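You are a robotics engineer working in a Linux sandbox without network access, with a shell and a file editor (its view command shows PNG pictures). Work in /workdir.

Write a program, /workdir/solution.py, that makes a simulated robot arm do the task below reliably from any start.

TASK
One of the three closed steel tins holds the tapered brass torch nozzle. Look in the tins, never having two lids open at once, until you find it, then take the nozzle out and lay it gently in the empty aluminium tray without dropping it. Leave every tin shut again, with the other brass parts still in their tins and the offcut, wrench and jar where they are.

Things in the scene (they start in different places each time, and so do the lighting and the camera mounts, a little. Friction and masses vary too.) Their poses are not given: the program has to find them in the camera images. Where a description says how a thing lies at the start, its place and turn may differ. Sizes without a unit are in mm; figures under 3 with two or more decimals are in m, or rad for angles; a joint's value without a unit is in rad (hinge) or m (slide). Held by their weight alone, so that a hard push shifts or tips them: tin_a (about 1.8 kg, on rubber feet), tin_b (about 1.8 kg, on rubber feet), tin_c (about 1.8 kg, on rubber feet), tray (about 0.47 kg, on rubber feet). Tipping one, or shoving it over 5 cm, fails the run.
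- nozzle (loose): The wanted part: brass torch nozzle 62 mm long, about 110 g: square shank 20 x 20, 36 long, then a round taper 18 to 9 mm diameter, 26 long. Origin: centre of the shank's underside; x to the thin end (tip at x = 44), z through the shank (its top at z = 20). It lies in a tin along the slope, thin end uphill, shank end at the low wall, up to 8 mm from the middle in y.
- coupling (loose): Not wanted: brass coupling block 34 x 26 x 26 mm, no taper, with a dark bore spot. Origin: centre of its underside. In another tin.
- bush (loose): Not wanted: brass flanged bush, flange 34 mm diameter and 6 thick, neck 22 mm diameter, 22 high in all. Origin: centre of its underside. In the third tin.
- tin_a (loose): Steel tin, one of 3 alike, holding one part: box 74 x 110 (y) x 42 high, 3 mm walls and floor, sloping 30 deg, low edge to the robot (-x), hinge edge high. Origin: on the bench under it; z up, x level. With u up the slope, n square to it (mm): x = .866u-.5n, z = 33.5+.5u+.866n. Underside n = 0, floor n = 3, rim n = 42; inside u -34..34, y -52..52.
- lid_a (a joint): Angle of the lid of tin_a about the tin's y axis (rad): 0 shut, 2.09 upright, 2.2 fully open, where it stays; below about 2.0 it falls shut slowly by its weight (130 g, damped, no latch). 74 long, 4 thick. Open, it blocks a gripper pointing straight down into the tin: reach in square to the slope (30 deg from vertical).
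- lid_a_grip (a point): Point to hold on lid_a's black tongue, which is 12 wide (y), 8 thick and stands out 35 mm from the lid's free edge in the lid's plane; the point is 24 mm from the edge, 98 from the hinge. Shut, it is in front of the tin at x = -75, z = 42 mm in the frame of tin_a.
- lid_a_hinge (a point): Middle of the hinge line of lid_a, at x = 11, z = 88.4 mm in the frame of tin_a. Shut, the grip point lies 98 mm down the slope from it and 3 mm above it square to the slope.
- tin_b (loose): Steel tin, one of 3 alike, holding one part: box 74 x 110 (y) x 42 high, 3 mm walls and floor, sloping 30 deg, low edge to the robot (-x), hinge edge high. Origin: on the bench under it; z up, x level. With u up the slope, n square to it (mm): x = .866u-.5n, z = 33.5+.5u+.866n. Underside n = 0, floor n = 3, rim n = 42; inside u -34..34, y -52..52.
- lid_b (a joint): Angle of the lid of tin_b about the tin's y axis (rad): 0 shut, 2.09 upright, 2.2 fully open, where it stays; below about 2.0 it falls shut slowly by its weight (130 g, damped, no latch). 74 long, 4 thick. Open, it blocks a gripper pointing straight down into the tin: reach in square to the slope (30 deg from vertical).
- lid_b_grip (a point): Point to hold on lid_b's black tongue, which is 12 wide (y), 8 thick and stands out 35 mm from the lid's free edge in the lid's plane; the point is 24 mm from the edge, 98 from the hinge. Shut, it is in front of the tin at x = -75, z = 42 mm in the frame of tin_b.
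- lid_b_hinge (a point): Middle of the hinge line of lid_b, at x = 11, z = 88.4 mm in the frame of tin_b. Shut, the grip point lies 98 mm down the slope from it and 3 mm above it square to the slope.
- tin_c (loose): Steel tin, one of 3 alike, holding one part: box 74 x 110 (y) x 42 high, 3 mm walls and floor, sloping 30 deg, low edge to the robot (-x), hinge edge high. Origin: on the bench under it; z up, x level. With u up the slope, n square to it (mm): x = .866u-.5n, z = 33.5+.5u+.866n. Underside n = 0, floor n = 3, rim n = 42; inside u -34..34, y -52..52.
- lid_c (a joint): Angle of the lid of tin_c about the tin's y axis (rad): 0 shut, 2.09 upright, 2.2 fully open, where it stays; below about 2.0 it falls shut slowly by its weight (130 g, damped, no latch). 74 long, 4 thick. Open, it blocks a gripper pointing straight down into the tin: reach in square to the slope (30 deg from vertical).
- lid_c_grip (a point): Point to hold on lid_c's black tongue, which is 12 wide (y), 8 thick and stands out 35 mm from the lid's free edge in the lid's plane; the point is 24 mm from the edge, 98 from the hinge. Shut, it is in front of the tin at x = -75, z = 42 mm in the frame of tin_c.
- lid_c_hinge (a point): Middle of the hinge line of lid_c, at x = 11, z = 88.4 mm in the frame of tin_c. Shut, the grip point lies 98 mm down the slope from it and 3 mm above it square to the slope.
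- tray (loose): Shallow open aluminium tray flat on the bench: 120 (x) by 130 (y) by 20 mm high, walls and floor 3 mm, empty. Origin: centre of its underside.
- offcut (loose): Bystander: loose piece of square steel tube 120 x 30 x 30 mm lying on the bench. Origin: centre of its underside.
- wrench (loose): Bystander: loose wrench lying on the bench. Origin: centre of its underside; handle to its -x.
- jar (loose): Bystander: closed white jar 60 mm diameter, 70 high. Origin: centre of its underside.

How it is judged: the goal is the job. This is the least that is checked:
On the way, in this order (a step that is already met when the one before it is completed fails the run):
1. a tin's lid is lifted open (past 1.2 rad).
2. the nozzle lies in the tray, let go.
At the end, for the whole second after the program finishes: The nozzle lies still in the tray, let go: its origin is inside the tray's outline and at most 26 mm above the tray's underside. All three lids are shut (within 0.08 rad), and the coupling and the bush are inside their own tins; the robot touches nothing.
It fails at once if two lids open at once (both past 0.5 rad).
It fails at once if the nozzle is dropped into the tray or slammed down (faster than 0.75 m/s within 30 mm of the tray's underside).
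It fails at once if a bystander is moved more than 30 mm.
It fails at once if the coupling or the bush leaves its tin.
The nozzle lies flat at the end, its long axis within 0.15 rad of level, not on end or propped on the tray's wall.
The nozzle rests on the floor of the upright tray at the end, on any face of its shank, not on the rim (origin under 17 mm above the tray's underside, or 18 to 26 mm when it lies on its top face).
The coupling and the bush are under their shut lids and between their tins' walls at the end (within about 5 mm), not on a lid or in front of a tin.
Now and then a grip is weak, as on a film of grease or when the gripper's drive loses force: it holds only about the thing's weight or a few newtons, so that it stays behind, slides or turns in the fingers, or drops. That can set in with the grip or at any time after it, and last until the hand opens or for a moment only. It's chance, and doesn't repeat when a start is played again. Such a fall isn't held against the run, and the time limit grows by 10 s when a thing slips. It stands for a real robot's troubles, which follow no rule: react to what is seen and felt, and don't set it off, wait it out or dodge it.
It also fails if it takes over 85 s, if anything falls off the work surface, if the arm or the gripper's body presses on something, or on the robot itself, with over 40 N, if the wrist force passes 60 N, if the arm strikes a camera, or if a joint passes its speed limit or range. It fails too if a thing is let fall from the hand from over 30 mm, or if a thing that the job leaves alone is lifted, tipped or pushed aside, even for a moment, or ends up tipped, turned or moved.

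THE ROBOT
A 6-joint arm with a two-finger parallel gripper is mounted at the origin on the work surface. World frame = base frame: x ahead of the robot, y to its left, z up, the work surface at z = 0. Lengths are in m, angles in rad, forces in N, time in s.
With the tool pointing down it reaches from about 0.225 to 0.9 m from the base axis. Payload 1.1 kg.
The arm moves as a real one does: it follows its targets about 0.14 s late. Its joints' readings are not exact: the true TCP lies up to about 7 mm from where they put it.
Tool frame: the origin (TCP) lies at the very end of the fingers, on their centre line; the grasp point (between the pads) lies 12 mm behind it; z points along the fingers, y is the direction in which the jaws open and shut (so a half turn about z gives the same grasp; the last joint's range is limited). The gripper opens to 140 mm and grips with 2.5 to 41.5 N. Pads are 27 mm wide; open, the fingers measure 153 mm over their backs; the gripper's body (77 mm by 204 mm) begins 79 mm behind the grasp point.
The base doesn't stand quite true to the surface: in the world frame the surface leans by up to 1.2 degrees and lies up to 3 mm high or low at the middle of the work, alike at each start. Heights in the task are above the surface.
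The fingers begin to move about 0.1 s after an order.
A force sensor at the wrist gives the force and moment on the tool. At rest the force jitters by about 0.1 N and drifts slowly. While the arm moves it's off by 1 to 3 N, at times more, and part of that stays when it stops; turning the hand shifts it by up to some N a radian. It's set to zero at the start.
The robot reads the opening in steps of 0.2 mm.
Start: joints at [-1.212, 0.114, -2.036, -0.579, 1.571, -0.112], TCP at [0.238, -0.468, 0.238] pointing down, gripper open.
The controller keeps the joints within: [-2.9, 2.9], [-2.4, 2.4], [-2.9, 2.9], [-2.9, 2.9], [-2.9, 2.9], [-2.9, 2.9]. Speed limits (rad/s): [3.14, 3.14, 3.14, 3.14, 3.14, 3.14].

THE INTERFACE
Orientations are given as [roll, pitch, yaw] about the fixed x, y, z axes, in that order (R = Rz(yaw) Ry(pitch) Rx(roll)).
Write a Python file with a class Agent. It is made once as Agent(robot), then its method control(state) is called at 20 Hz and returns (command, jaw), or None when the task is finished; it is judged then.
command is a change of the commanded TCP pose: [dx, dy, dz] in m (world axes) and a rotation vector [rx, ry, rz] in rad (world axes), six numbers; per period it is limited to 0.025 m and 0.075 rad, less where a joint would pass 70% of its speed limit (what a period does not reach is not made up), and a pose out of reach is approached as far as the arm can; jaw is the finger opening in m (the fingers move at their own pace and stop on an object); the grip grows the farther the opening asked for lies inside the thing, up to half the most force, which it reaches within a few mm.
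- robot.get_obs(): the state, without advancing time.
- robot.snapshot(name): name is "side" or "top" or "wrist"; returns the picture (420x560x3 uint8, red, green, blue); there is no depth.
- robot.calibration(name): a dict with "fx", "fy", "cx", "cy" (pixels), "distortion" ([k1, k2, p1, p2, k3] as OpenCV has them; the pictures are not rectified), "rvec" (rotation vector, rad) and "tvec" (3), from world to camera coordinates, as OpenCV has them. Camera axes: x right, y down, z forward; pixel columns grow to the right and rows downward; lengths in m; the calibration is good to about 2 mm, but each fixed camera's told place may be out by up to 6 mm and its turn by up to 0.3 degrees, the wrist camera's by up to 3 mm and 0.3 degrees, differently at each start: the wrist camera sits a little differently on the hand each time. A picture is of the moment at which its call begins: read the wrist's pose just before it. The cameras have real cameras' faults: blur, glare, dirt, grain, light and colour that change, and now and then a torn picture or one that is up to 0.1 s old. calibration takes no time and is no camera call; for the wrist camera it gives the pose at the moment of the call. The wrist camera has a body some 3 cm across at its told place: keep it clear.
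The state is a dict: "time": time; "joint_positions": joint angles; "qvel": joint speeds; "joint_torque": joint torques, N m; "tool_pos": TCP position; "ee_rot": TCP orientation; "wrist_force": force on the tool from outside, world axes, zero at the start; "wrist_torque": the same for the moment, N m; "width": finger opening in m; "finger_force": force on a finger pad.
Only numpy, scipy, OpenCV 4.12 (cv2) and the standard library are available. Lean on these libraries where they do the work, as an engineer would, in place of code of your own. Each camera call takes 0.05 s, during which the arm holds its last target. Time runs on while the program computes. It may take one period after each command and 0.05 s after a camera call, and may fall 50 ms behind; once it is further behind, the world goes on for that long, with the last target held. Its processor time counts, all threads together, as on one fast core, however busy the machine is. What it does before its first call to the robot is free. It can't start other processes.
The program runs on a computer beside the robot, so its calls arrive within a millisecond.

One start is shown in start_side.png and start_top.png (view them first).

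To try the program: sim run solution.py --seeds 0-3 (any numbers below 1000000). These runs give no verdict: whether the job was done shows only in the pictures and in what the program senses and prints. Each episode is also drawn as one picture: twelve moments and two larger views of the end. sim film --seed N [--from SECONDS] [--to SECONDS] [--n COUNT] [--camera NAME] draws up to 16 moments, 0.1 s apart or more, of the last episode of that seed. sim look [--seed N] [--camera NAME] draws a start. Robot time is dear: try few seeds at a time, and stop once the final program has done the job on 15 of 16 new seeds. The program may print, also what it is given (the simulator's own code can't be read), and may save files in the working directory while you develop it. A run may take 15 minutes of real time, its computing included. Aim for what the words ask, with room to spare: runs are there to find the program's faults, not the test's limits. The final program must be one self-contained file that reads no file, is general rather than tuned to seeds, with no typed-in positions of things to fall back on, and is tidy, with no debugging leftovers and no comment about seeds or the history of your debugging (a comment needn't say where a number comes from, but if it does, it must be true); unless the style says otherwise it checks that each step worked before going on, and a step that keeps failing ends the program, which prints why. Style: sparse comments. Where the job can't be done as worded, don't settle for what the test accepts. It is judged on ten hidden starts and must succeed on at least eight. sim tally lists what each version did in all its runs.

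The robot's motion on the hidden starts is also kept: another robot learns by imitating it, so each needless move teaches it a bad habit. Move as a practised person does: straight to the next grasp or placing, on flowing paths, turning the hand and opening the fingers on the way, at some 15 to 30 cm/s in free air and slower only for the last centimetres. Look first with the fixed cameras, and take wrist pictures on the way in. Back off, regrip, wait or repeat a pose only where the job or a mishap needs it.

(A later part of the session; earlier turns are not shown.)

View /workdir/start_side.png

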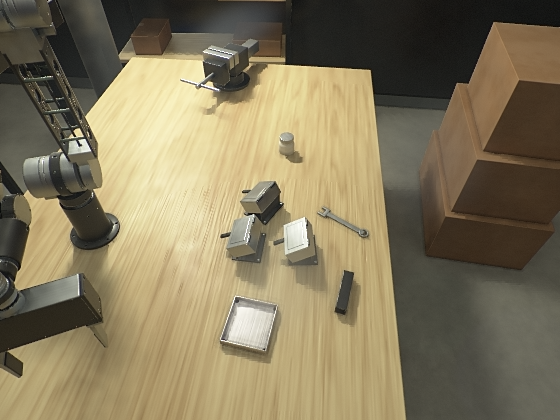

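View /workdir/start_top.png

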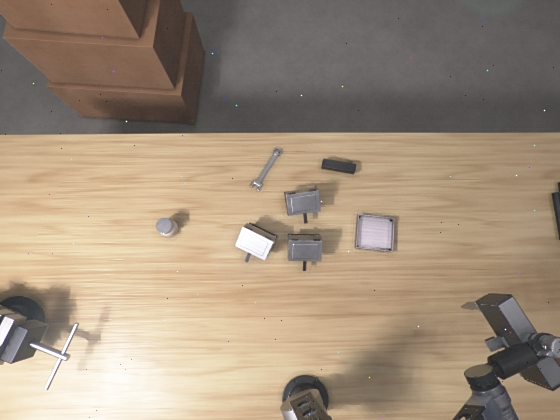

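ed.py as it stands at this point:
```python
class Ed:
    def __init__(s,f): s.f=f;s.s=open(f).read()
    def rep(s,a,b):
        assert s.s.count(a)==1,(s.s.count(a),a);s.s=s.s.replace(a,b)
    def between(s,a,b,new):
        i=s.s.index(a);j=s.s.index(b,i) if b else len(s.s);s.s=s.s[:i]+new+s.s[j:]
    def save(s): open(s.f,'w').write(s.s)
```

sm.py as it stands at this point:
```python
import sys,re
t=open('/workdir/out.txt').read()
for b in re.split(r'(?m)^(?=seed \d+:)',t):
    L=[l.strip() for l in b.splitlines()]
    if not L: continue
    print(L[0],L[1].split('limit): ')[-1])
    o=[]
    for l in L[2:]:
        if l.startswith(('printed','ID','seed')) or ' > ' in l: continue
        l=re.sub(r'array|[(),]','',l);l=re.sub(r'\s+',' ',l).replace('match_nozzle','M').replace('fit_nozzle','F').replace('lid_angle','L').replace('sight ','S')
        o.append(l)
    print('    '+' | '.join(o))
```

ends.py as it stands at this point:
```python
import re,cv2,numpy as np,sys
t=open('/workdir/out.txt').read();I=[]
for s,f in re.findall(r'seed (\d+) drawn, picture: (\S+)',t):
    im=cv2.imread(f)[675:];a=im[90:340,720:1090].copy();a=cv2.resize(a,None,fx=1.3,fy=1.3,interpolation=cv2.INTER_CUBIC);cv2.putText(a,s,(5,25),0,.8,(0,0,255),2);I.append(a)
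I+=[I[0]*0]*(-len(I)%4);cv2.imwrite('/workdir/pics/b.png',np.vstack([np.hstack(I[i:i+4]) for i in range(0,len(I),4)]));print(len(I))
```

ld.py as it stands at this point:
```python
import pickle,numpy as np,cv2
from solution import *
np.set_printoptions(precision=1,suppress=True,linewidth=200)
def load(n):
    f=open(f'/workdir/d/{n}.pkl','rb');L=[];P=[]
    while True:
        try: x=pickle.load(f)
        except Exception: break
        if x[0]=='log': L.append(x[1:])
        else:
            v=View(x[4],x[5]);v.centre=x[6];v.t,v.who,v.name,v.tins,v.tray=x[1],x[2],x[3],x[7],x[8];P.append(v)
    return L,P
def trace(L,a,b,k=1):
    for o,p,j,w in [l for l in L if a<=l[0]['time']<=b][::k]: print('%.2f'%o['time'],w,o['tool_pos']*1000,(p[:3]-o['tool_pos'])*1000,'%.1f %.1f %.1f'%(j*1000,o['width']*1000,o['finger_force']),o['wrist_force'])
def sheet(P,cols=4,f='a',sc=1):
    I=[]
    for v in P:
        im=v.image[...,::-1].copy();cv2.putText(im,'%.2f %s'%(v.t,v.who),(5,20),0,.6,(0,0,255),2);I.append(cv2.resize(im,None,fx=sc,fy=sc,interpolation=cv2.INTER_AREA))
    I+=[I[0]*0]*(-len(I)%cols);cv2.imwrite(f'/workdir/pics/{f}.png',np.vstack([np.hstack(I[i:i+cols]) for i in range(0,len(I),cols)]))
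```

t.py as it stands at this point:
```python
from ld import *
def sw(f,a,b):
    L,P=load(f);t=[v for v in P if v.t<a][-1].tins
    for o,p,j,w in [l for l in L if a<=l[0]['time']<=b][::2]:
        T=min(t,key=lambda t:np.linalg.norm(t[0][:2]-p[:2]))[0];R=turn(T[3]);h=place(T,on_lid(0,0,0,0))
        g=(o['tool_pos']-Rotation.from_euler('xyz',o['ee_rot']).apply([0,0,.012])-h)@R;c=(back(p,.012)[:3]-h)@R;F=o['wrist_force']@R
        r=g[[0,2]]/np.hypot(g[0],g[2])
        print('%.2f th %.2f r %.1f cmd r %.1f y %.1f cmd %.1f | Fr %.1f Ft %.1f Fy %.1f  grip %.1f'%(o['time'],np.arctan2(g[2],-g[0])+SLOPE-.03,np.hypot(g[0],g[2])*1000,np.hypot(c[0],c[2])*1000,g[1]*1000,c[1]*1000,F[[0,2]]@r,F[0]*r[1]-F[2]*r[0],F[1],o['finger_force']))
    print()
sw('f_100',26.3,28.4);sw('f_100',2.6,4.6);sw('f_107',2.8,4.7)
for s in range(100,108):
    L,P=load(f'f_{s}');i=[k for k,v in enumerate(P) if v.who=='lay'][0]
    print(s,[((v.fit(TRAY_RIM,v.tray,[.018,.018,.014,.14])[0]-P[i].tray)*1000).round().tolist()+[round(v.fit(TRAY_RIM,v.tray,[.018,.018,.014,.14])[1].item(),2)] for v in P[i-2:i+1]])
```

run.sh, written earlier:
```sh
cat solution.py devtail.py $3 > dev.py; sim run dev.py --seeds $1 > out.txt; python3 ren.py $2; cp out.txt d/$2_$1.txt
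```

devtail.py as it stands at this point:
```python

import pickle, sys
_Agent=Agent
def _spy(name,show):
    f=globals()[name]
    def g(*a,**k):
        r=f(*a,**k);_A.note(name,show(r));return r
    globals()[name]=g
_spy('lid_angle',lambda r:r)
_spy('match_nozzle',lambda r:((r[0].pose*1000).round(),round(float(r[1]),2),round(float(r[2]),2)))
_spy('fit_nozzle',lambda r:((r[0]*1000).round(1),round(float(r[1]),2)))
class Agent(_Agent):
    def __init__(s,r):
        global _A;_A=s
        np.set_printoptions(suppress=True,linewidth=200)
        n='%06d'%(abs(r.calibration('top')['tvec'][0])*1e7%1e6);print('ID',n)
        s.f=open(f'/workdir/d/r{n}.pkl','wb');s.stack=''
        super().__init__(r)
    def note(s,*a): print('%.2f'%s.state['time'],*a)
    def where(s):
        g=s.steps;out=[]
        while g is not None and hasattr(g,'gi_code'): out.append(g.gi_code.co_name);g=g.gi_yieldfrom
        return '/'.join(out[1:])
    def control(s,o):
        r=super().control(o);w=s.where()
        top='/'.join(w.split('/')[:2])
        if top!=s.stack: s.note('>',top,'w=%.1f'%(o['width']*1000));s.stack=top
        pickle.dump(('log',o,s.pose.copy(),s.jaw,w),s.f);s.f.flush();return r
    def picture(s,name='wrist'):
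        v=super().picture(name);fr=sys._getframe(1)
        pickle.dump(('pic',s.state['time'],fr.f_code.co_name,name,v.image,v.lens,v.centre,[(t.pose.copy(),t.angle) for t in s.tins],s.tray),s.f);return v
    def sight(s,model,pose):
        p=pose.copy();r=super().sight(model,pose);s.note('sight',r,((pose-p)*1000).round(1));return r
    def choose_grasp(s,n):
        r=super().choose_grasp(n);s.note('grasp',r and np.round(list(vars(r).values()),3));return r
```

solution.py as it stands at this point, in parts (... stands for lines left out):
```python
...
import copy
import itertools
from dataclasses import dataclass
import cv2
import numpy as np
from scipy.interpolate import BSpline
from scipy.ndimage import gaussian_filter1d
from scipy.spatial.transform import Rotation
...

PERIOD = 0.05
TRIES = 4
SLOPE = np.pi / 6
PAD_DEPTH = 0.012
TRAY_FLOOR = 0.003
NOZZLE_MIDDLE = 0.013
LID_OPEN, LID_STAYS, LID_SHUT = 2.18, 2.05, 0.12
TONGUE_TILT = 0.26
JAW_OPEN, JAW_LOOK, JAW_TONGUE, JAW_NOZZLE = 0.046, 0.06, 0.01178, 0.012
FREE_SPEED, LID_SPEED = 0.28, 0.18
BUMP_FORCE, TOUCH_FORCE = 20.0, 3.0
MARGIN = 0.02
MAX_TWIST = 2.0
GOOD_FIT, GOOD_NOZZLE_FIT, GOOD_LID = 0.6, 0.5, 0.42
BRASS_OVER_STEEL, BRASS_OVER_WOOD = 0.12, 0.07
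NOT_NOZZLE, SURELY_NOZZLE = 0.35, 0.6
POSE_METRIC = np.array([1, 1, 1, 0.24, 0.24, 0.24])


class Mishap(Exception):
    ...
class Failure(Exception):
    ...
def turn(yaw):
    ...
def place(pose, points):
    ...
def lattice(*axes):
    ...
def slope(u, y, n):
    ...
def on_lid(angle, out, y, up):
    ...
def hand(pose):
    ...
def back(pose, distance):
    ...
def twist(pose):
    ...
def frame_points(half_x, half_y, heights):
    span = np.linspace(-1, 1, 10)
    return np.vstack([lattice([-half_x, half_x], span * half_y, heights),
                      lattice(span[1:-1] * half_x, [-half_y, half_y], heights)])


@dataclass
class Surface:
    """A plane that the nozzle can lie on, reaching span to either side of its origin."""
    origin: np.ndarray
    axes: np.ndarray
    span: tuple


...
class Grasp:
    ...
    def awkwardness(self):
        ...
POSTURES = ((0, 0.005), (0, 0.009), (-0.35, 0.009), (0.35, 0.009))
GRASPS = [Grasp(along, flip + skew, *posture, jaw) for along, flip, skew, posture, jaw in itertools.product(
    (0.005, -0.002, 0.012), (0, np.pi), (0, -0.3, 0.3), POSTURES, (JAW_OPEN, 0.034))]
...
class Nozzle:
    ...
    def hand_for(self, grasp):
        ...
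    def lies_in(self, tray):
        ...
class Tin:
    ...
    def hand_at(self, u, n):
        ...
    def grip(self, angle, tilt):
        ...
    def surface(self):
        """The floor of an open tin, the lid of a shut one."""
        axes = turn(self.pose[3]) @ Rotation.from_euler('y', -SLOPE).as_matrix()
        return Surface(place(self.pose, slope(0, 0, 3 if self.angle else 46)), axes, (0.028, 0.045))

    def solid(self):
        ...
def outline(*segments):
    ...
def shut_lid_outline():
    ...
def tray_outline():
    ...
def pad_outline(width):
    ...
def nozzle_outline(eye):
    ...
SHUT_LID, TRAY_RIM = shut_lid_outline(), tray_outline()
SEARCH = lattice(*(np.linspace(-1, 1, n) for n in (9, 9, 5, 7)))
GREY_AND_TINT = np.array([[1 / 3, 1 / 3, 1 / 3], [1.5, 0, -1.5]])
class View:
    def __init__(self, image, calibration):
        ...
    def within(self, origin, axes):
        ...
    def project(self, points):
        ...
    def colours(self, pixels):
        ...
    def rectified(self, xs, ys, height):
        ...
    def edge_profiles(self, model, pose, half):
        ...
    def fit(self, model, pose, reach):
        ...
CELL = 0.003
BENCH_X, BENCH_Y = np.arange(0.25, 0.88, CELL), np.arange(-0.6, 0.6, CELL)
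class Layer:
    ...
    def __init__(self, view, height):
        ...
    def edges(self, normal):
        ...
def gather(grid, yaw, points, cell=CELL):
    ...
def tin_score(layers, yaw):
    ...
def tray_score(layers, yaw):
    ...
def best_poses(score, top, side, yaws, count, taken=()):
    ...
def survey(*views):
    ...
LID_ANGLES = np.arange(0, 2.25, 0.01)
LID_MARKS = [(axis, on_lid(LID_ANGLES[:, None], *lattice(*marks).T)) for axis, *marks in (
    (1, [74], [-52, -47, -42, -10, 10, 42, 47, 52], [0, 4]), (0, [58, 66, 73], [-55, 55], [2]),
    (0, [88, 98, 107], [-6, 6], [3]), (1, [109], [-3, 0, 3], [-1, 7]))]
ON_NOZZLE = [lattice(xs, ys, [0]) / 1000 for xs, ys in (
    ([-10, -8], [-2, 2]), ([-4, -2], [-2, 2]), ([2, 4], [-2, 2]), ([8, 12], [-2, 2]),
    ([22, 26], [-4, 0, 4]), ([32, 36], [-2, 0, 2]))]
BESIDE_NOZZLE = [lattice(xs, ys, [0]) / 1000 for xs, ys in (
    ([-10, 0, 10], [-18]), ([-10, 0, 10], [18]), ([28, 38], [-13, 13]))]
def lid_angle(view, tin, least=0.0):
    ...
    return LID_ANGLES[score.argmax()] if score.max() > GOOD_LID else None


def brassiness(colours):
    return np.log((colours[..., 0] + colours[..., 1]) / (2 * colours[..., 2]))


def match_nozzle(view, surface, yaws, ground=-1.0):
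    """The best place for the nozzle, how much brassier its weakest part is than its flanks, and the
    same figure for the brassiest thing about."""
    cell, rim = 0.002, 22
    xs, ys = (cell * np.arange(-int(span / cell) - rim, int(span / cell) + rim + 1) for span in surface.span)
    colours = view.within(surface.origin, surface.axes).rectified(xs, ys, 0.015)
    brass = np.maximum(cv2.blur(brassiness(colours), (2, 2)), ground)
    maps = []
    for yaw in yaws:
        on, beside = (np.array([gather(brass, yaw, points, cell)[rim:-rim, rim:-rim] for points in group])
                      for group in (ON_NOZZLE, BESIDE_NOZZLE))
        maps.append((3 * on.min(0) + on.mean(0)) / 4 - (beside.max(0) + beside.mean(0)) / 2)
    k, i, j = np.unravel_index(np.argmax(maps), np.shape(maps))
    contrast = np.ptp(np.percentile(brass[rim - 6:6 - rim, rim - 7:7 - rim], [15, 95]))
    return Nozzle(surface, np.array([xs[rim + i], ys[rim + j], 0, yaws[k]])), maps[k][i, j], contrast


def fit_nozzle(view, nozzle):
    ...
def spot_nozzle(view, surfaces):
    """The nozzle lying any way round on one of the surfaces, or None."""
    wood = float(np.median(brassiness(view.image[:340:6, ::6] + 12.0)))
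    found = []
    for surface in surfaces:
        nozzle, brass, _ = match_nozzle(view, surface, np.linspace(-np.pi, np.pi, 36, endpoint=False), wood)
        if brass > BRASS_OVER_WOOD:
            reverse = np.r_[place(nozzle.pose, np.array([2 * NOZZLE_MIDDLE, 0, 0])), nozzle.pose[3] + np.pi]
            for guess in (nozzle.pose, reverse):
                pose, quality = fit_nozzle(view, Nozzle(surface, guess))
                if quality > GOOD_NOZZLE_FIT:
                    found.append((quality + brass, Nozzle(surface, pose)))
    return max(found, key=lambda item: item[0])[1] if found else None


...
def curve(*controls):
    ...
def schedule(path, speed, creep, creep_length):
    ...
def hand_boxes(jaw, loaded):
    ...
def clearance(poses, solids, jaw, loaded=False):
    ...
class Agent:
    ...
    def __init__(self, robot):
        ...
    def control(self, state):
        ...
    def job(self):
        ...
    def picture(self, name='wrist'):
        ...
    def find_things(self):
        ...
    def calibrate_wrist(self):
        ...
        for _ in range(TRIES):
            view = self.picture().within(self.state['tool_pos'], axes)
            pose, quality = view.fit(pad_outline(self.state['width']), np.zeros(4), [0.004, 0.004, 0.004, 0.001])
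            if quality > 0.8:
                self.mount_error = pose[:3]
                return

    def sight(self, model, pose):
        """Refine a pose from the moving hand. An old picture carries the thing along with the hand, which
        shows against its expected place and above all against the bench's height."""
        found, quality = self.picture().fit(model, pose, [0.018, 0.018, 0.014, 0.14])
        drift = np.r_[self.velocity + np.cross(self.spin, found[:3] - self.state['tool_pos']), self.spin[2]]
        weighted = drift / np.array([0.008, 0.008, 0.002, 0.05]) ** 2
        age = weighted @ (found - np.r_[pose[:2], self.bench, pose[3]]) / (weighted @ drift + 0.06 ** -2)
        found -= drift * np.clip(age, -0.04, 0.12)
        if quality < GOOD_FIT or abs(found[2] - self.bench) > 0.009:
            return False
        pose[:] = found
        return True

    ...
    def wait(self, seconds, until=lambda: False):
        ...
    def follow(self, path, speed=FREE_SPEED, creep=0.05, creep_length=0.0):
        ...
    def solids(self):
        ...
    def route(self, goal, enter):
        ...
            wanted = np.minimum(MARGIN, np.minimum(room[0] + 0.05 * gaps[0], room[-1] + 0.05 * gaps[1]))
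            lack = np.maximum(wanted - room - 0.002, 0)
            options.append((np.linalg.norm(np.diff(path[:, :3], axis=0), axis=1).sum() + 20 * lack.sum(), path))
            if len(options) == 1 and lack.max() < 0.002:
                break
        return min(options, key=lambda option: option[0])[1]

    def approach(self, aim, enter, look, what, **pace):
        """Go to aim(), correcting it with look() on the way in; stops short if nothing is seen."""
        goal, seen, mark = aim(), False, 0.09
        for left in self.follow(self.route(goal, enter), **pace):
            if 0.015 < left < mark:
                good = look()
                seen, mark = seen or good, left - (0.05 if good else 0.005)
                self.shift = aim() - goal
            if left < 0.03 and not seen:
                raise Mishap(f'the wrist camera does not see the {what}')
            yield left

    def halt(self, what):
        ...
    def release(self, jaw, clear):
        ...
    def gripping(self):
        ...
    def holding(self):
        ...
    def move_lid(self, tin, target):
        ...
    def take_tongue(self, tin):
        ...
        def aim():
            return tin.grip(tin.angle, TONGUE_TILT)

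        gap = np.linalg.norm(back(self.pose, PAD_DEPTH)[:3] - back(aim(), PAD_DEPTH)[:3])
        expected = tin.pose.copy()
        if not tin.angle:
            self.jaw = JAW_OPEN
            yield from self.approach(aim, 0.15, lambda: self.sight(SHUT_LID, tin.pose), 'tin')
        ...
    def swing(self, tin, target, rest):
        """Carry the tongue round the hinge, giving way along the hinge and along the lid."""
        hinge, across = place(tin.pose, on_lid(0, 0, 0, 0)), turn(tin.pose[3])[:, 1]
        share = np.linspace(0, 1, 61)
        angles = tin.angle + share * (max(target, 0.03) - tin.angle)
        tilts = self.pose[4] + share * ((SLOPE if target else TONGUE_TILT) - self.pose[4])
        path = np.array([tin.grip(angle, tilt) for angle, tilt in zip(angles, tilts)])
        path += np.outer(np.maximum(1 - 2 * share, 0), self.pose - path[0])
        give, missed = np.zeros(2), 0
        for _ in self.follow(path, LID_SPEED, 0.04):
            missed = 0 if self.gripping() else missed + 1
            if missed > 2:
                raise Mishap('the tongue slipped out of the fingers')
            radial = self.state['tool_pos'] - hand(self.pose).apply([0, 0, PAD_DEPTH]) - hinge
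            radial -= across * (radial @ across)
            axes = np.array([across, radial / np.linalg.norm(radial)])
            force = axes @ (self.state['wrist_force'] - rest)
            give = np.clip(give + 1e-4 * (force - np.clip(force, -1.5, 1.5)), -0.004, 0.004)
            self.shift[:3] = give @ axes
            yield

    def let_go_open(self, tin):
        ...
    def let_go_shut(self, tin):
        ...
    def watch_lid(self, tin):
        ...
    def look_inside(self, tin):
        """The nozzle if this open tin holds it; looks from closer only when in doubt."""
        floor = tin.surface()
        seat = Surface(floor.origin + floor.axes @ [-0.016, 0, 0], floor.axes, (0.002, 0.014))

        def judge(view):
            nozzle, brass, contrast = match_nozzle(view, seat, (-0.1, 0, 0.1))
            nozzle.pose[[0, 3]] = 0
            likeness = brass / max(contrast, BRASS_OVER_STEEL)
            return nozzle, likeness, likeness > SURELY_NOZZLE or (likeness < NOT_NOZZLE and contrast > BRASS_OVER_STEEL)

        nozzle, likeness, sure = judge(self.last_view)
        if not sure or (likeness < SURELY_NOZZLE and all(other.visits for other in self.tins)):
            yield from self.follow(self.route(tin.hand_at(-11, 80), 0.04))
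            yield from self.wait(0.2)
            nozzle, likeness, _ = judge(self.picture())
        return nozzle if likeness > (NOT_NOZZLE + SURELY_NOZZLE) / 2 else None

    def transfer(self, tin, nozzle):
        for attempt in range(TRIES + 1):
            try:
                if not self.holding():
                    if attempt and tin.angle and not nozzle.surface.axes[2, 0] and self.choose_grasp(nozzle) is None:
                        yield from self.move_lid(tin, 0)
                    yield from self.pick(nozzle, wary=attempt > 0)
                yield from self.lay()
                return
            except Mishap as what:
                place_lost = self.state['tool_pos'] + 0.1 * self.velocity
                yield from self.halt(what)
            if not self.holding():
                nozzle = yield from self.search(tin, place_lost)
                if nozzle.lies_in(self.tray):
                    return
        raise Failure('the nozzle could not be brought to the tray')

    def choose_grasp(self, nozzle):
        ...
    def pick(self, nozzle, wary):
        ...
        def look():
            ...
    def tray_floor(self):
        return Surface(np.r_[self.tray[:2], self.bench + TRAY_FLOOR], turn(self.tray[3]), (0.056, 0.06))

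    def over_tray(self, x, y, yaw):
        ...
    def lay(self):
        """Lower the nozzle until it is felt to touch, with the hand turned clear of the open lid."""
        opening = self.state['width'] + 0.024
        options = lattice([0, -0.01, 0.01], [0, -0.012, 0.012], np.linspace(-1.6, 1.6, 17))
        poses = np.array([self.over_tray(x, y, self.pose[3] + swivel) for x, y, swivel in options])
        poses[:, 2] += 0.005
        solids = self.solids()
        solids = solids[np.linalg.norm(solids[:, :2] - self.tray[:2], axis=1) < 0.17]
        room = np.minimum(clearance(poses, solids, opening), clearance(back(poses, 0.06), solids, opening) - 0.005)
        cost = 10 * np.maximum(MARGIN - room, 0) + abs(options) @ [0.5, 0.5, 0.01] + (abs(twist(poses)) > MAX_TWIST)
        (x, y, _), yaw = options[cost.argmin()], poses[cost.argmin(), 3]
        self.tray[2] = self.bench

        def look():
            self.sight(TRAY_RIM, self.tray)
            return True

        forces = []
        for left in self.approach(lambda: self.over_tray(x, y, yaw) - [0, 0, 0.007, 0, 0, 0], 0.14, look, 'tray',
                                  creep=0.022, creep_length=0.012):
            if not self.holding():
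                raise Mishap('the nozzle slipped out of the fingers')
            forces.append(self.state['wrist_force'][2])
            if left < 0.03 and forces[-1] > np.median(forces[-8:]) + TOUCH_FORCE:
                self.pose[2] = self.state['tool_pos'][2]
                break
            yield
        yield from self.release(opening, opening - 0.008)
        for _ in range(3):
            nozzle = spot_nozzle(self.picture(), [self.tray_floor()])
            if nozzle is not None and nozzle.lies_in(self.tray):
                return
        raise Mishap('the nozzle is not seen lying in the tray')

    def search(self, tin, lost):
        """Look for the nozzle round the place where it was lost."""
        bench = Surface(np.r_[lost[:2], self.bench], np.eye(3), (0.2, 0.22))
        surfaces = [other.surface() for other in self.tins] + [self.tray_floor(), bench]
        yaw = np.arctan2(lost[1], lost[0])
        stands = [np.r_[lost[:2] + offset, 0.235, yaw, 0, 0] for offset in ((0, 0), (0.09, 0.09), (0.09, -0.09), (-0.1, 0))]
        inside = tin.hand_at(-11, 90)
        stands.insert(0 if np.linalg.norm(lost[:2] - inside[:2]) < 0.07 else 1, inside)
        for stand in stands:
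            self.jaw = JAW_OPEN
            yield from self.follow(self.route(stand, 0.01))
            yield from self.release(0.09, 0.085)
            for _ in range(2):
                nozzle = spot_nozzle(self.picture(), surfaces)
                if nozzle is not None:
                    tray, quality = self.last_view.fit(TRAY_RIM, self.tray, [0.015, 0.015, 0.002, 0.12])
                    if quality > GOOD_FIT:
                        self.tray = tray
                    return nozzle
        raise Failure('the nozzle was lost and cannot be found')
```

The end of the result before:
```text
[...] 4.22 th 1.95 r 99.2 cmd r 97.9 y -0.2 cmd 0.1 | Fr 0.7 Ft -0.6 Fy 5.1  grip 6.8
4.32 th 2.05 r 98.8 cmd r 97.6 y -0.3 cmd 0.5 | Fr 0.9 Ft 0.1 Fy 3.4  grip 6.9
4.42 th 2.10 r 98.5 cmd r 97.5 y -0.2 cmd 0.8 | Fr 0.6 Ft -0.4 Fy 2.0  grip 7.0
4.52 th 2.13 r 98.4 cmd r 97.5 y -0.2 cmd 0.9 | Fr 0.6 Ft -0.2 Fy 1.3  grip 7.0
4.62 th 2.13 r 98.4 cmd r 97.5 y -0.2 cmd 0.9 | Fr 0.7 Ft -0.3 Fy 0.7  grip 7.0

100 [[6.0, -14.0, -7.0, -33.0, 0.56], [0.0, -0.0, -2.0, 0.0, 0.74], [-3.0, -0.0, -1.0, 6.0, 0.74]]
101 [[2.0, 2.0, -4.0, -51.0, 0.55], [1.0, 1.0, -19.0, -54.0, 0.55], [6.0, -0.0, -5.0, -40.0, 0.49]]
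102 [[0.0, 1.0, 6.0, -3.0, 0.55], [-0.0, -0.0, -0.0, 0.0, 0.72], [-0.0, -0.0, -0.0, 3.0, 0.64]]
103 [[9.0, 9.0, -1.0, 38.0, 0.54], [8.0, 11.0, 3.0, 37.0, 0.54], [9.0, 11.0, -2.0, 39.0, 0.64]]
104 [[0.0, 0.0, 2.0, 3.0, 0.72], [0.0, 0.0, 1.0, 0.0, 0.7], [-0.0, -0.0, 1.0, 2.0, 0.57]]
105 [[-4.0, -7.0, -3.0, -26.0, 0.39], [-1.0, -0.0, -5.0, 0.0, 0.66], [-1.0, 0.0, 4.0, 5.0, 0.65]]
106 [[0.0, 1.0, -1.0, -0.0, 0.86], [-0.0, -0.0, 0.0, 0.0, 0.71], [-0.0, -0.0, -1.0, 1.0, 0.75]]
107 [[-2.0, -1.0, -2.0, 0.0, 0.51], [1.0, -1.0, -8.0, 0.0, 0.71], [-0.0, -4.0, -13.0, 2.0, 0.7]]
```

```bash
cd /workdir; python3 - <<'E'
from ed import Ed
e=Ed('solution.py')
e.rep("GOOD_FIT, GOOD_NOZZLE_FIT, GOOD_LID = 0.6, 0.5, 0.42","GOOD_FIT, FAIR_FIT, GOOD_LID = 0.6, 0.5, 0.42")
e.s=e.s.replace("GOOD_NOZZLE_FIT","FAIR_FIT")
e.rep("LID_OPEN, LID_STAYS, LID_SHUT = 2.18, 2.05, 0.12","LID_OPEN, LID_STAYS, LID_DOWN, LID_SHUT = 2.18, 2.05, 0.05, 0.12")
e.between("        share = np.linspace(0, 1, 61)","        give, missed","""        share = np.linspace(0, 1, 61)[:, None]
        turns = Rotation.from_rotvec(share * (max(target, LID_DOWN) - tin.angle) * across)
        path = self.pose + share * [0, 0, 0, 0, (SLOPE if target else TONGUE_TILT) - self.pose[4], 0]
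        path[:, :3] = hinge + turns.apply(back(self.pose, PAD_DEPTH)[:3] - hinge)
        path = back(path, -PAD_DEPTH)
""")
e.rep("self.follow(path, LID_SPEED, 0.04)","self.follow(back(path, -PAD_DEPTH), LID_SPEED, 0.04)")
e.rep("        path = back(path, -PAD_DEPTH)\n","")
e.rep("give + 1e-4 * (force","give + 1.3e-4 * (force")
e.rep("    span: tuple\n","    span: tuple\n    walled: bool\n")
e.rep("axes, (0.028, 0.045))","axes, (0.028, 0.045), self.angle > 0)")
e.rep("floor.axes, (0.002, 0.014))","floor.axes, (0.002, 0.014), True)")
e.rep("turn(self.tray[3]), (0.056, 0.06))","turn(self.tray[3]), (0.056, 0.06), True)")
e.rep("np.eye(3), (0.2, 0.22))","np.eye(3), (0.2, 0.22), False)")
e.rep("def match_nozzle(view, surface, yaws, ground=-1.0):","def match_nozzle(view, surface, yaws):")
e.rep("""    brass = np.maximum(cv2.blur(brassiness(colours), (2, 2)), ground)
""","""    brass = cv2.blur(brassiness(colours), (2, 2))
    if not surface.walled:
        # A strip of wood between steel things must not pass for brass.
        brass = np.maximum(brass, float(np.median(brassiness(view.image[::6, ::6] + 12.0))))
""")
e.rep("    wood = float(np.median(brassiness(view.image[:340:6, ::6] + 12.0)))\n","")
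e.rep("36, endpoint=False), wood)\n        if brass > BRASS_OVER_WOOD:","36, endpoint=False))\n        if brass > (BRASS_OVER_STEEL if surface.walled else BRASS_OVER_WOOD):")
e.rep("view.image[::6, ::6]","view.image[:340:6, ::6]")
e.rep("def sight(self, model, pose):","def sight(self, model, pose, good):")
e.rep("if quality < GOOD_FIT or abs(found[2]","if quality < good or abs(found[2]")
e.rep("self.sight(SHUT_LID, tin.pose)","self.sight(SHUT_LID, tin.pose, GOOD_FIT)")
e.rep("""            self.sight(TRAY_RIM, self.tray)
            return True""","""            return self.sight(TRAY_RIM, self.tray, FAIR_FIT)

        def aim():
            return self.over_tray(x, y, yaw) - [0, 0, 0.007, 0, 0, 0]""")
e.rep("""self.approach(lambda: self.over_tray(x, y, yaw) - [0, 0, 0.007, 0, 0, 0], 0.14, look, 'tray',
                                  creep=0.022, creep_length=0.012):""","self.approach(aim, 0.14, look, creep=0.022, creep_length=0.014):")
e.rep("def approach(self, aim, enter, look, what, **pace):","def approach(self, aim, enter, look, must_see=None, **pace):")
e.rep("stops short if nothing is seen.","stops short of a must_see not seen.")
e.rep("if left < 0.03 and not seen:","if left < 0.03 and must_see and not seen:")
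e.rep("does not see the {what}","does not see the {must_see}")
e.rep("left - (0.05 if good else 0.005)","left - (0.05 if good else 0.015)")
e.rep("""[0.015, 0.015, 0.002, 0.12])
                    if quality > GOOD_FIT:""","""[0.015, 0.015, 0.002, 0.12])
                    if quality > FAIR_FIT:""")
e.rep("if attempt and tin.angle and not nozzle.surface.axes[2, 0] and self.choose_grasp(nozzle) is None:","if tin.angle and not nozzle.surface.walled and self.choose_grasp(nozzle) is None:")
e.save()
e=Ed('devtail.py');e.s=e.s.replace("model,pose)","model,pose,g)");e.save()
E
bash run.sh 108-115 g; python3 sm.py; python3 ends.py
```

View /workdir/pics/b.png

```text
seed 108: ran (17.35 s, 0.2 s of it while the program computed) {'wrist_N': 6.97, 'joint_speed': 0.33}
    1.40 STrue [ 4.1 5. 0.9 16.3] | 1.60 STrue [-3. -4.4 -0.9 -8. ] | 4.50 L 2.11 | 4.50 M [ -2. 12. 0. -100.] 0.63 0.71 | 4.50 grasp [0.005 0. 0. 0.005 0.046] | 5.05 F [ -7.7 6.6 0.7 -26.5] 0.86 | 5.30 F [-1.5 6.1 -0.6 -8.5] 0.86 | 8.65 SFalse [0. 0. 0. 0.] | 8.75 STrue [ 6.8 2.1 0.3 -43.2] | 10.25 M [ -10. 6. 0. -349.] 0.61 0.43 | 10.25 F [ -11. 4.9 -0.6 -361.4] 0.84 | 10.25 F [ 9.1 -0.6 0.6 3005. ] 0.49 | Done: the nozzle is in the tray and the tins are shut
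seed 109: ran (16.21 s, 0.21 s of it while the program computed) {'wrist_N': 7.03, 'joint_speed': 0.31}
    2.31 STrue [ 3.9 3.9 0.8 -37.1] | 2.51 STrue [-0.4 -2.6 -0.8 0.4] | 5.41 L 2.12 | 5.41 M [ -2. 0. 0. -100.] 0.66 0.77 | 5.41 grasp [0.005 0. 0. 0.005 0.046] | 5.96 F [-2.1 -5.1 -0.7 9.3] 0.63 | 6.21 F [ 0. -5.2 -0.9 8. ] 0.77 | 8.56 STrue [-5.6 -5.3 5.8 -3.6] | 8.86 STrue [ 5.8 6.1 -6. -11.9] | 9.91 M [ -18. 6. 0. -349.] 0.64 0.4 | 9.91 F [ -12.7 0.9 -0.6 -241.6] 0.86 | 9.91 F [ 9.4 -8.4 -0.1 2717.7] 0.47 | Done: the nozzle is in the tray and the tins are shut
seed 110: ran (23.72 s, 0.17 s of it while the program computed) {'wrist_N': 6.17, 'joint_speed': 0.49}
    2.38 STrue [ 9.6 1. 1.1 -19. ] | 2.58 STrue [ -0.9 -4.6 -1.1 -10.7] | 5.53 L 2.11 | 5.53 M [ 0. 6. 0. 100.] 0.01 0.62 | 9.07 STrue [ 4.5 3.3 -0.1 -22. ] | 9.28 STrue [ 1. -0.8 0.1 -1.4] | 12.18 L 2.12 | 12.18 M [ -2. 4. 0. -100.] 0.53 0.63 | 12.18 grasp [0.005 0. 0. 0.005 0.046] | 12.72 F [-7.9 -0.8 0.2 3.9] 0.91 | 12.97 F [ 3.1 -0.9 -0.3 21.5] 0.6 | 15.82 SFalse [0. 0. 0. 0.] | 15.93 STrue [ -1.9 0.4 -0.1 -51.8] | 17.23 M [ 6. 2. 0. -2793.] 0.55 0.34 | 17.23 F [ 10.7 -1.7 0. -3014.5] 0.53 | 17.23 F [-11.8 -6.3 -0.3 352.9] 0.7 | Done: the nozzle is in the tray and the tins are shut
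seed 111: ran (16.93 s, 0.18 s of it while the program computed) {'wrist_N': 9.2, 'joint_speed': 0.43}
    2.33 STrue [ 1.8 7.8 0.6 -35. ] | 2.58 STrue [ -0.3 -4.2 -0.7 -11.1] | 5.53 L 2.14 | 5.53 M [ -2. -2. 0. -100.] 0.62 0.71 | 5.53 grasp [0.005 0. 0. 0.005 0.046] | 6.08 F [-1.2 -6.7 -0.8 6.8] 0.88 | 6.33 F [-0.8 -6.8 -0.8 -0.7] 0.98 | 9.08 STrue [ 2.3 -5.2 1.1 -34.6] | 9.38 STrue [-0.5 6.3 -1.2 6.2] | 10.43 M [-18. -2. 0. 0.] 0.68 0.47 | 10.43 F [-13.3 -1.1 -0.1 -28.1] 0.77 | 10.43 F [ 6.3 0.4 0.6 3344.1] 0.56 | Done: the nozzle is in the tray and the tins are shut
seed 112: ran (23.32 s, 0.22 s of it while the program computed) {'wrist_N': 7.12, 'joint_speed': 0.36}
    1.82 STrue [-0.6 -5.3 -0.2 39.8] | 2.07 STrue [ -2.4 -4.3 0.1 -10.7] | 4.97 L 2.14 | 4.97 M [-2. 4. 0. 0.] 0.11 0.79 | 8.72 STrue [ 4.7 0.6 0.2 -10. ] | 8.92 STrue [-0.3 -0.1 -0.2 0.7] | 12.22 L 2.14 | 12.22 M [ -2. 10. 0. -100.] 0.59 0.65 | 12.22 grasp [0.005 0. 0. 0.005 0.046] | 12.77 F [ -0.8 4.5 0.2 -14.7] 0.91 | 13.02 F [ -0.9 4.5 -0.8 -25.6] 0.86 | 15.62 STrue [ 7.8 -10.4 -1.9 -2.1] | 15.92 STrue [-2.9 13.1 1.9 -1.6] | 17.02 M [ 12. 0. 0. 2967.] 0.58 0.41 | 17.02 F [ 7.4 0.2 0.5 3148. ] 0.6 | 17.02 F [ -11.9 2.9 0.3 6063.5] 0.84 | Done: the nozzle is in the tray and the tins are shut
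seed 113: ran (15.4 s, 0.2 s of it while the program computed) {'wrist_N': 7.05, 'joint_speed': 0.3}
    1.45 STrue [-2.6 -2. 0. 11.6] | 1.65 STrue [ -2.1 -4. 0. -13.2] | 4.65 L 2.13 | 4.65 M [ -2. 12. 0. -100.] 0.56 0.65 | 4.65 grasp [0.005 0. 0. 0.005 0.046] | 5.20 F [ -2.1 6.8 0.4 -13.4] 0.91 | 5.45 F [ -5.7 6.9 0. -17.7] 0.81 | 7.85 STrue [ 4.8 4.8 0.9 -20.2] | 8.15 STrue [-1.4 -3.4 -1. 2. ] | 9.35 M [ 16. -2. 0. 2967.] 0.58 0.45 | 9.35 F [ 7.3 -5. -0.4 2765.1] 0.67 | 9.35 F [ -11.4 2.3 -0.1 6084. ] 0.7 | Done: the nozzle is in the tray and the tins are shut
seed 114: ran (24.05 s, 0.2 s of it while the program computed) {'wrist_N': 7.28, 'joint_speed': 0.32}
    1.55 STrue [ 8.7 6.5 1.4 11.5] | 1.75 STrue [-1.5 -1.8 -1.8 -6. ] | 4.70 L 2.13 | 4.70 M [ -2. 8. 0. -100.] -0.01 0.47 | 8.35 STrue [ 2.5 -0.8 0.1 -47.4] | 8.55 STrue [-0.7 -1.2 -0.2 1.7] | 11.60 L 2.12 | 11.60 M [ 0. 2. 0. -100.] 0.22 0.46 | 12.75 M [ -2. -2. 0. 100.] 0.55 0.59 | 12.75 grasp [0.005 0. 0. 0.005 0.046] | 13.35 F [-0.2 -1.2 -0.8 9. ] 1.0 | 13.60 F [-0.4 -1.4 -0.8 6. ] 1.0 | 16.30 STrue [ 6.9 11.1 2.3 -9.2] | 16.60 STrue [-0.2 -6.3 -2.6 -4.3] | 17.75 M [ -8. 2. 0. -175.] 0.6 0.4 | 17.75 F [ -12.4 2.4 -1. -235.3] 0.7 | 17.75 F [ 8.9 -8.3 0.4 2903.8] 0.4 | Done: the nozzle is in the tray and the tins are shut
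seed 115: ran (16.57 s, 0.23 s of it while the program computed) {'wrist_N': 7.73, 'joint_speed': 0.29}
    2.42 STrue [ 10.1 4.4 1. -17.2] | 2.62 STrue [ -0.6 -5.9 -1.1 -15.5] | 5.62 L 2.13 | 5.62 M [ -2. -4. 0. 100.] 0.62 0.74 | 5.62 grasp [0.005 0. 0. 0.005 0.046] | 6.17 F [ 1.5 -3.6 -0.7 7.9] 0.93 | 6.42 F [ 0.4 -3.9 -0.7 5.8] 1.0 | 8.93 SFalse [0. 0. 0. 0.] | 9.03 STrue [ -4.5 7. -0.3 -40.5] | 10.28 M [-16. -8. 0. 349.] 0.66 0.4 | 10.28 F [-12.5 -6.3 -1. 296.6] 0.81 | 10.28 F [ 6.2 1.8 0.3 3663.9] 0.47 | Done: the nozzle is in the tray and the tins are shut | 8 run
8
```

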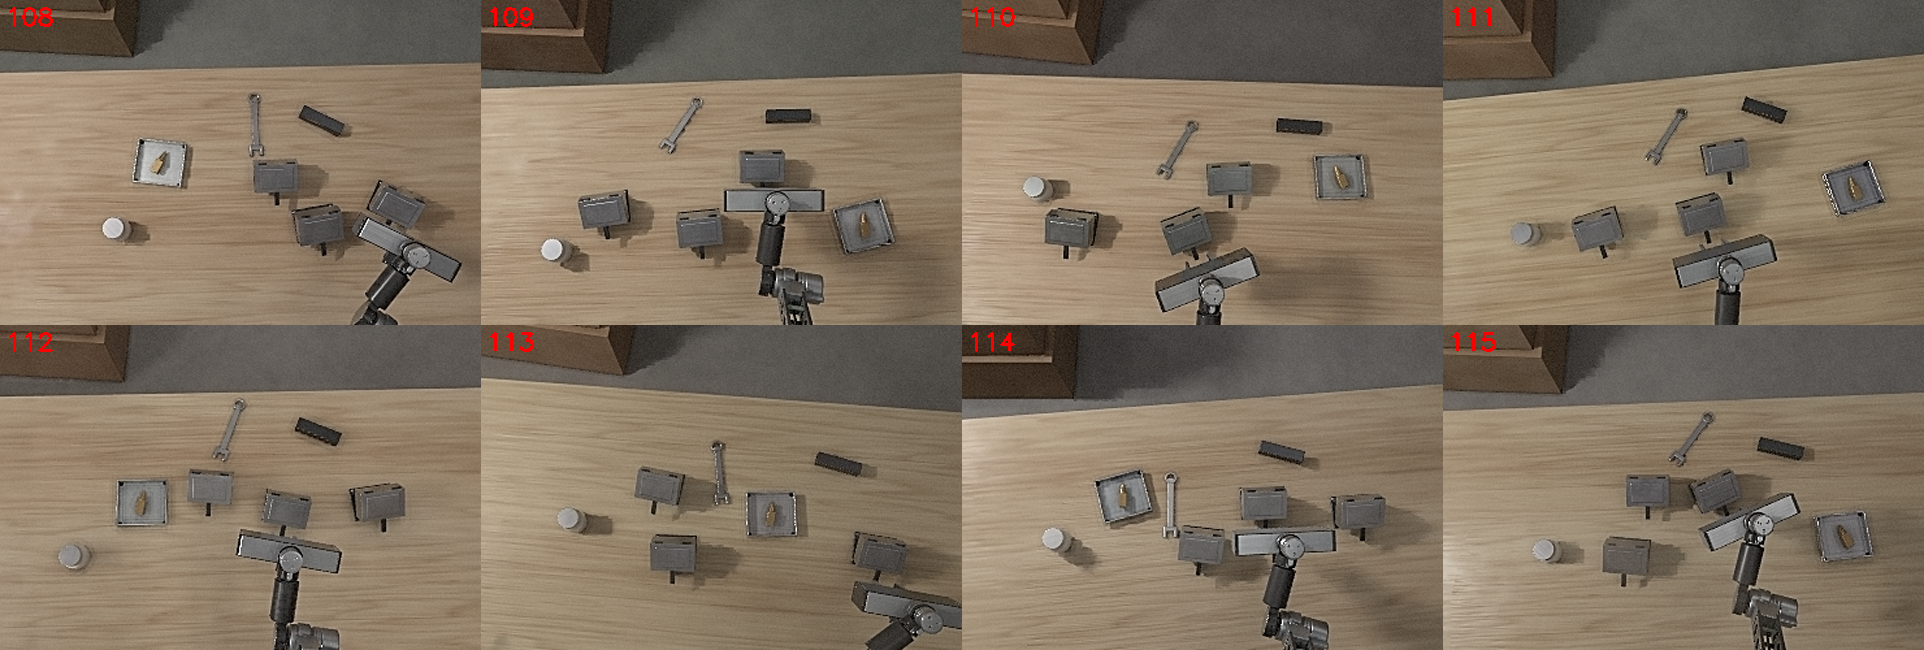

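```bash
cd /workdir; cat > t.py <<'E'
from ld import *
import glob,solution as S
L,P=load('g_114');Q=[v for v in P if 11<v.t<13]
M=[]
def o2(eye):
    p,t=o1(eye);a,b=outline(((.018,-.009,.02),(.018,.009,.02),6));return np.vstack([p,a]),np.vstack([t,b])
o1=S.nozzle_outline
for f in sorted(glob.glob('d/[bfg]_*.pkl')):
    L,P=load(f[2:-4])
    sw=[l[0]['finger_force'] for l in L if l[3].endswith('swing')];la=[(l[0]['finger_force'],l[0]['width']) for l in L if l[3].endswith('lay')]
    v=[v for v in P if v.who=='lay'][0];o=[l for l in L if l[0]['time']<v.t][-1][1]
    su=Surface(np.r_[v.tray[:2],o[2]-.006],np.eye(3),(0,0),True);g=np.r_[o[:2]-v.tray[:2]-.005*turn(o[3])[:2,0],0,o[3]];r=np.r_[place(g,np.array([.026,0,0])),g[3]+np.pi]
    out=[]
    for m in(o1,o2):
        S.nozzle_outline=m;out+=[fit_nozzle(v,Nozzle(su,p))[1] for p in(g,r)]
    c=brassiness(v.within(su.origin,su.axes).colours(v.within(su.origin,su.axes).project(place(g,lattice([-.012,.038],[-.0075,.0075],[.015])))[None]))[0]
    print(f,'lid grip pct5 %.1f'%np.percentile(sw,8),'noz min',np.min(la,0)*[1,1000],np.array(out)*100,c*10)
    if out[0]<.72: Q.append(v)
sheet(Q[:6],3)
E
python3 t.py
```

View /workdir/pics/a.png

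```text
d/b_3.pkl lid grip pct5 6.5 noz min [20.7 19.8] [79.1 48.8 69.4 46.9] [7.1 6.1 0.7 0.7]
d/b_4.pkl lid grip pct5 6.7 noz min [20.7 19.8] [90.7 51.2 79.6 46.9] [7.6 7.2 1.1 1.1]
d/b_5.pkl lid grip pct5 6.7 noz min [20.7 19.8] [72.1 55.8 75.5 55.1] [8.1 7.4 1.3 1.3]
d/b_6.pkl lid grip pct5 6.8 noz min [20.7 19.8] [81.4 55.8 81.6 55.1] [6.3 4.1 0.5 0.5]
d/f_100.pkl lid grip pct5 6.6 noz min [20.7 19.8] [83.7 46.5 85.7 51. ] [6.8 6.4 0.5 0.5]
d/f_101.pkl lid grip pct5 6.6 noz min [20.7 19.8] [81.4 55.8 75.5 53.1] [8.  7.4 1.7 1.8]
d/f_102.pkl lid grip pct5 6.6 noz min [20.7 19.8] [83.7 53.5 67.3 42.9] [6.2 5.3 0.9 0.8]
d/f_103.pkl lid grip pct5 6.5 noz min [20.7 19.8] [97.7 62.8 87.8 57.1] [6.9 6.3 2.6 1.5]
d/f_104.pkl lid grip pct5 6.6 noz min [20.7 19.8] [88.4 53.5 79.6 53.1] [7.2 6.9 0.7 1. ]
d/f_105.pkl lid grip pct5 6.6 noz min [20.7 19.8] [93.  55.8 79.6 51. ] [7.  5.8 1.2 0.7]
d/f_106.pkl lid grip pct5 6.5 noz min [20.7 19.8] [62.8 44.2 57.1 49. ] [8.6 4.9 2.5 1.5]
d/f_107.pkl lid grip pct5 6.6 noz min [20.7 19.8] [79.1 53.5 67.3 44.9] [ 5.8  5.2 -0.7 -0.2]
d/g_108.pkl lid grip pct5 6.5 noz min [20.7 19.8] [88.4 58.1 79.6 57.1] [7.9 7.9 1.3 2.7]
d/g_109.pkl lid grip pct5 6.7 noz min [20.7 19.8] [79.1 53.5 69.4 44.9] [ 6.   1.8  1.6 -0.2]
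d/g_110.pkl lid grip pct5 6.7 noz min [20.7 19.8] [58.1 48.8 55.1 46.9] [6.2 4.  1.1 0.9]
d/g_111.pkl lid grip pct5 6.3 noz min [20.7 19.8] [81.4 58.1 75.5 53.1] [7.3 4.6 0.8 0.5]
d/g_112.pkl lid grip pct5 6.6 noz min [20.7 19.8] [83.7 53.5 77.6 44.9] [7.1 7.5 1.5 1.9]
d/g_113.pkl lid grip pct5 6.6 noz min [20.7 19.8] [88.4 65.1 79.6 53.1] [8.  7.6 3.8 3. ]
d/g_114.pkl lid grip pct5 6.6 noz min [20.7 19.8] [83.7 39.5 79.6 38.8] [ 6.   3.2 -0.2 -0. ]
d/g_115.pkl lid grip pct5 6.6 noz min [20.7 19.8] [72.1 60.5 67.3 57.1] [ 6.5  2.3  1.2 -0.2]
```

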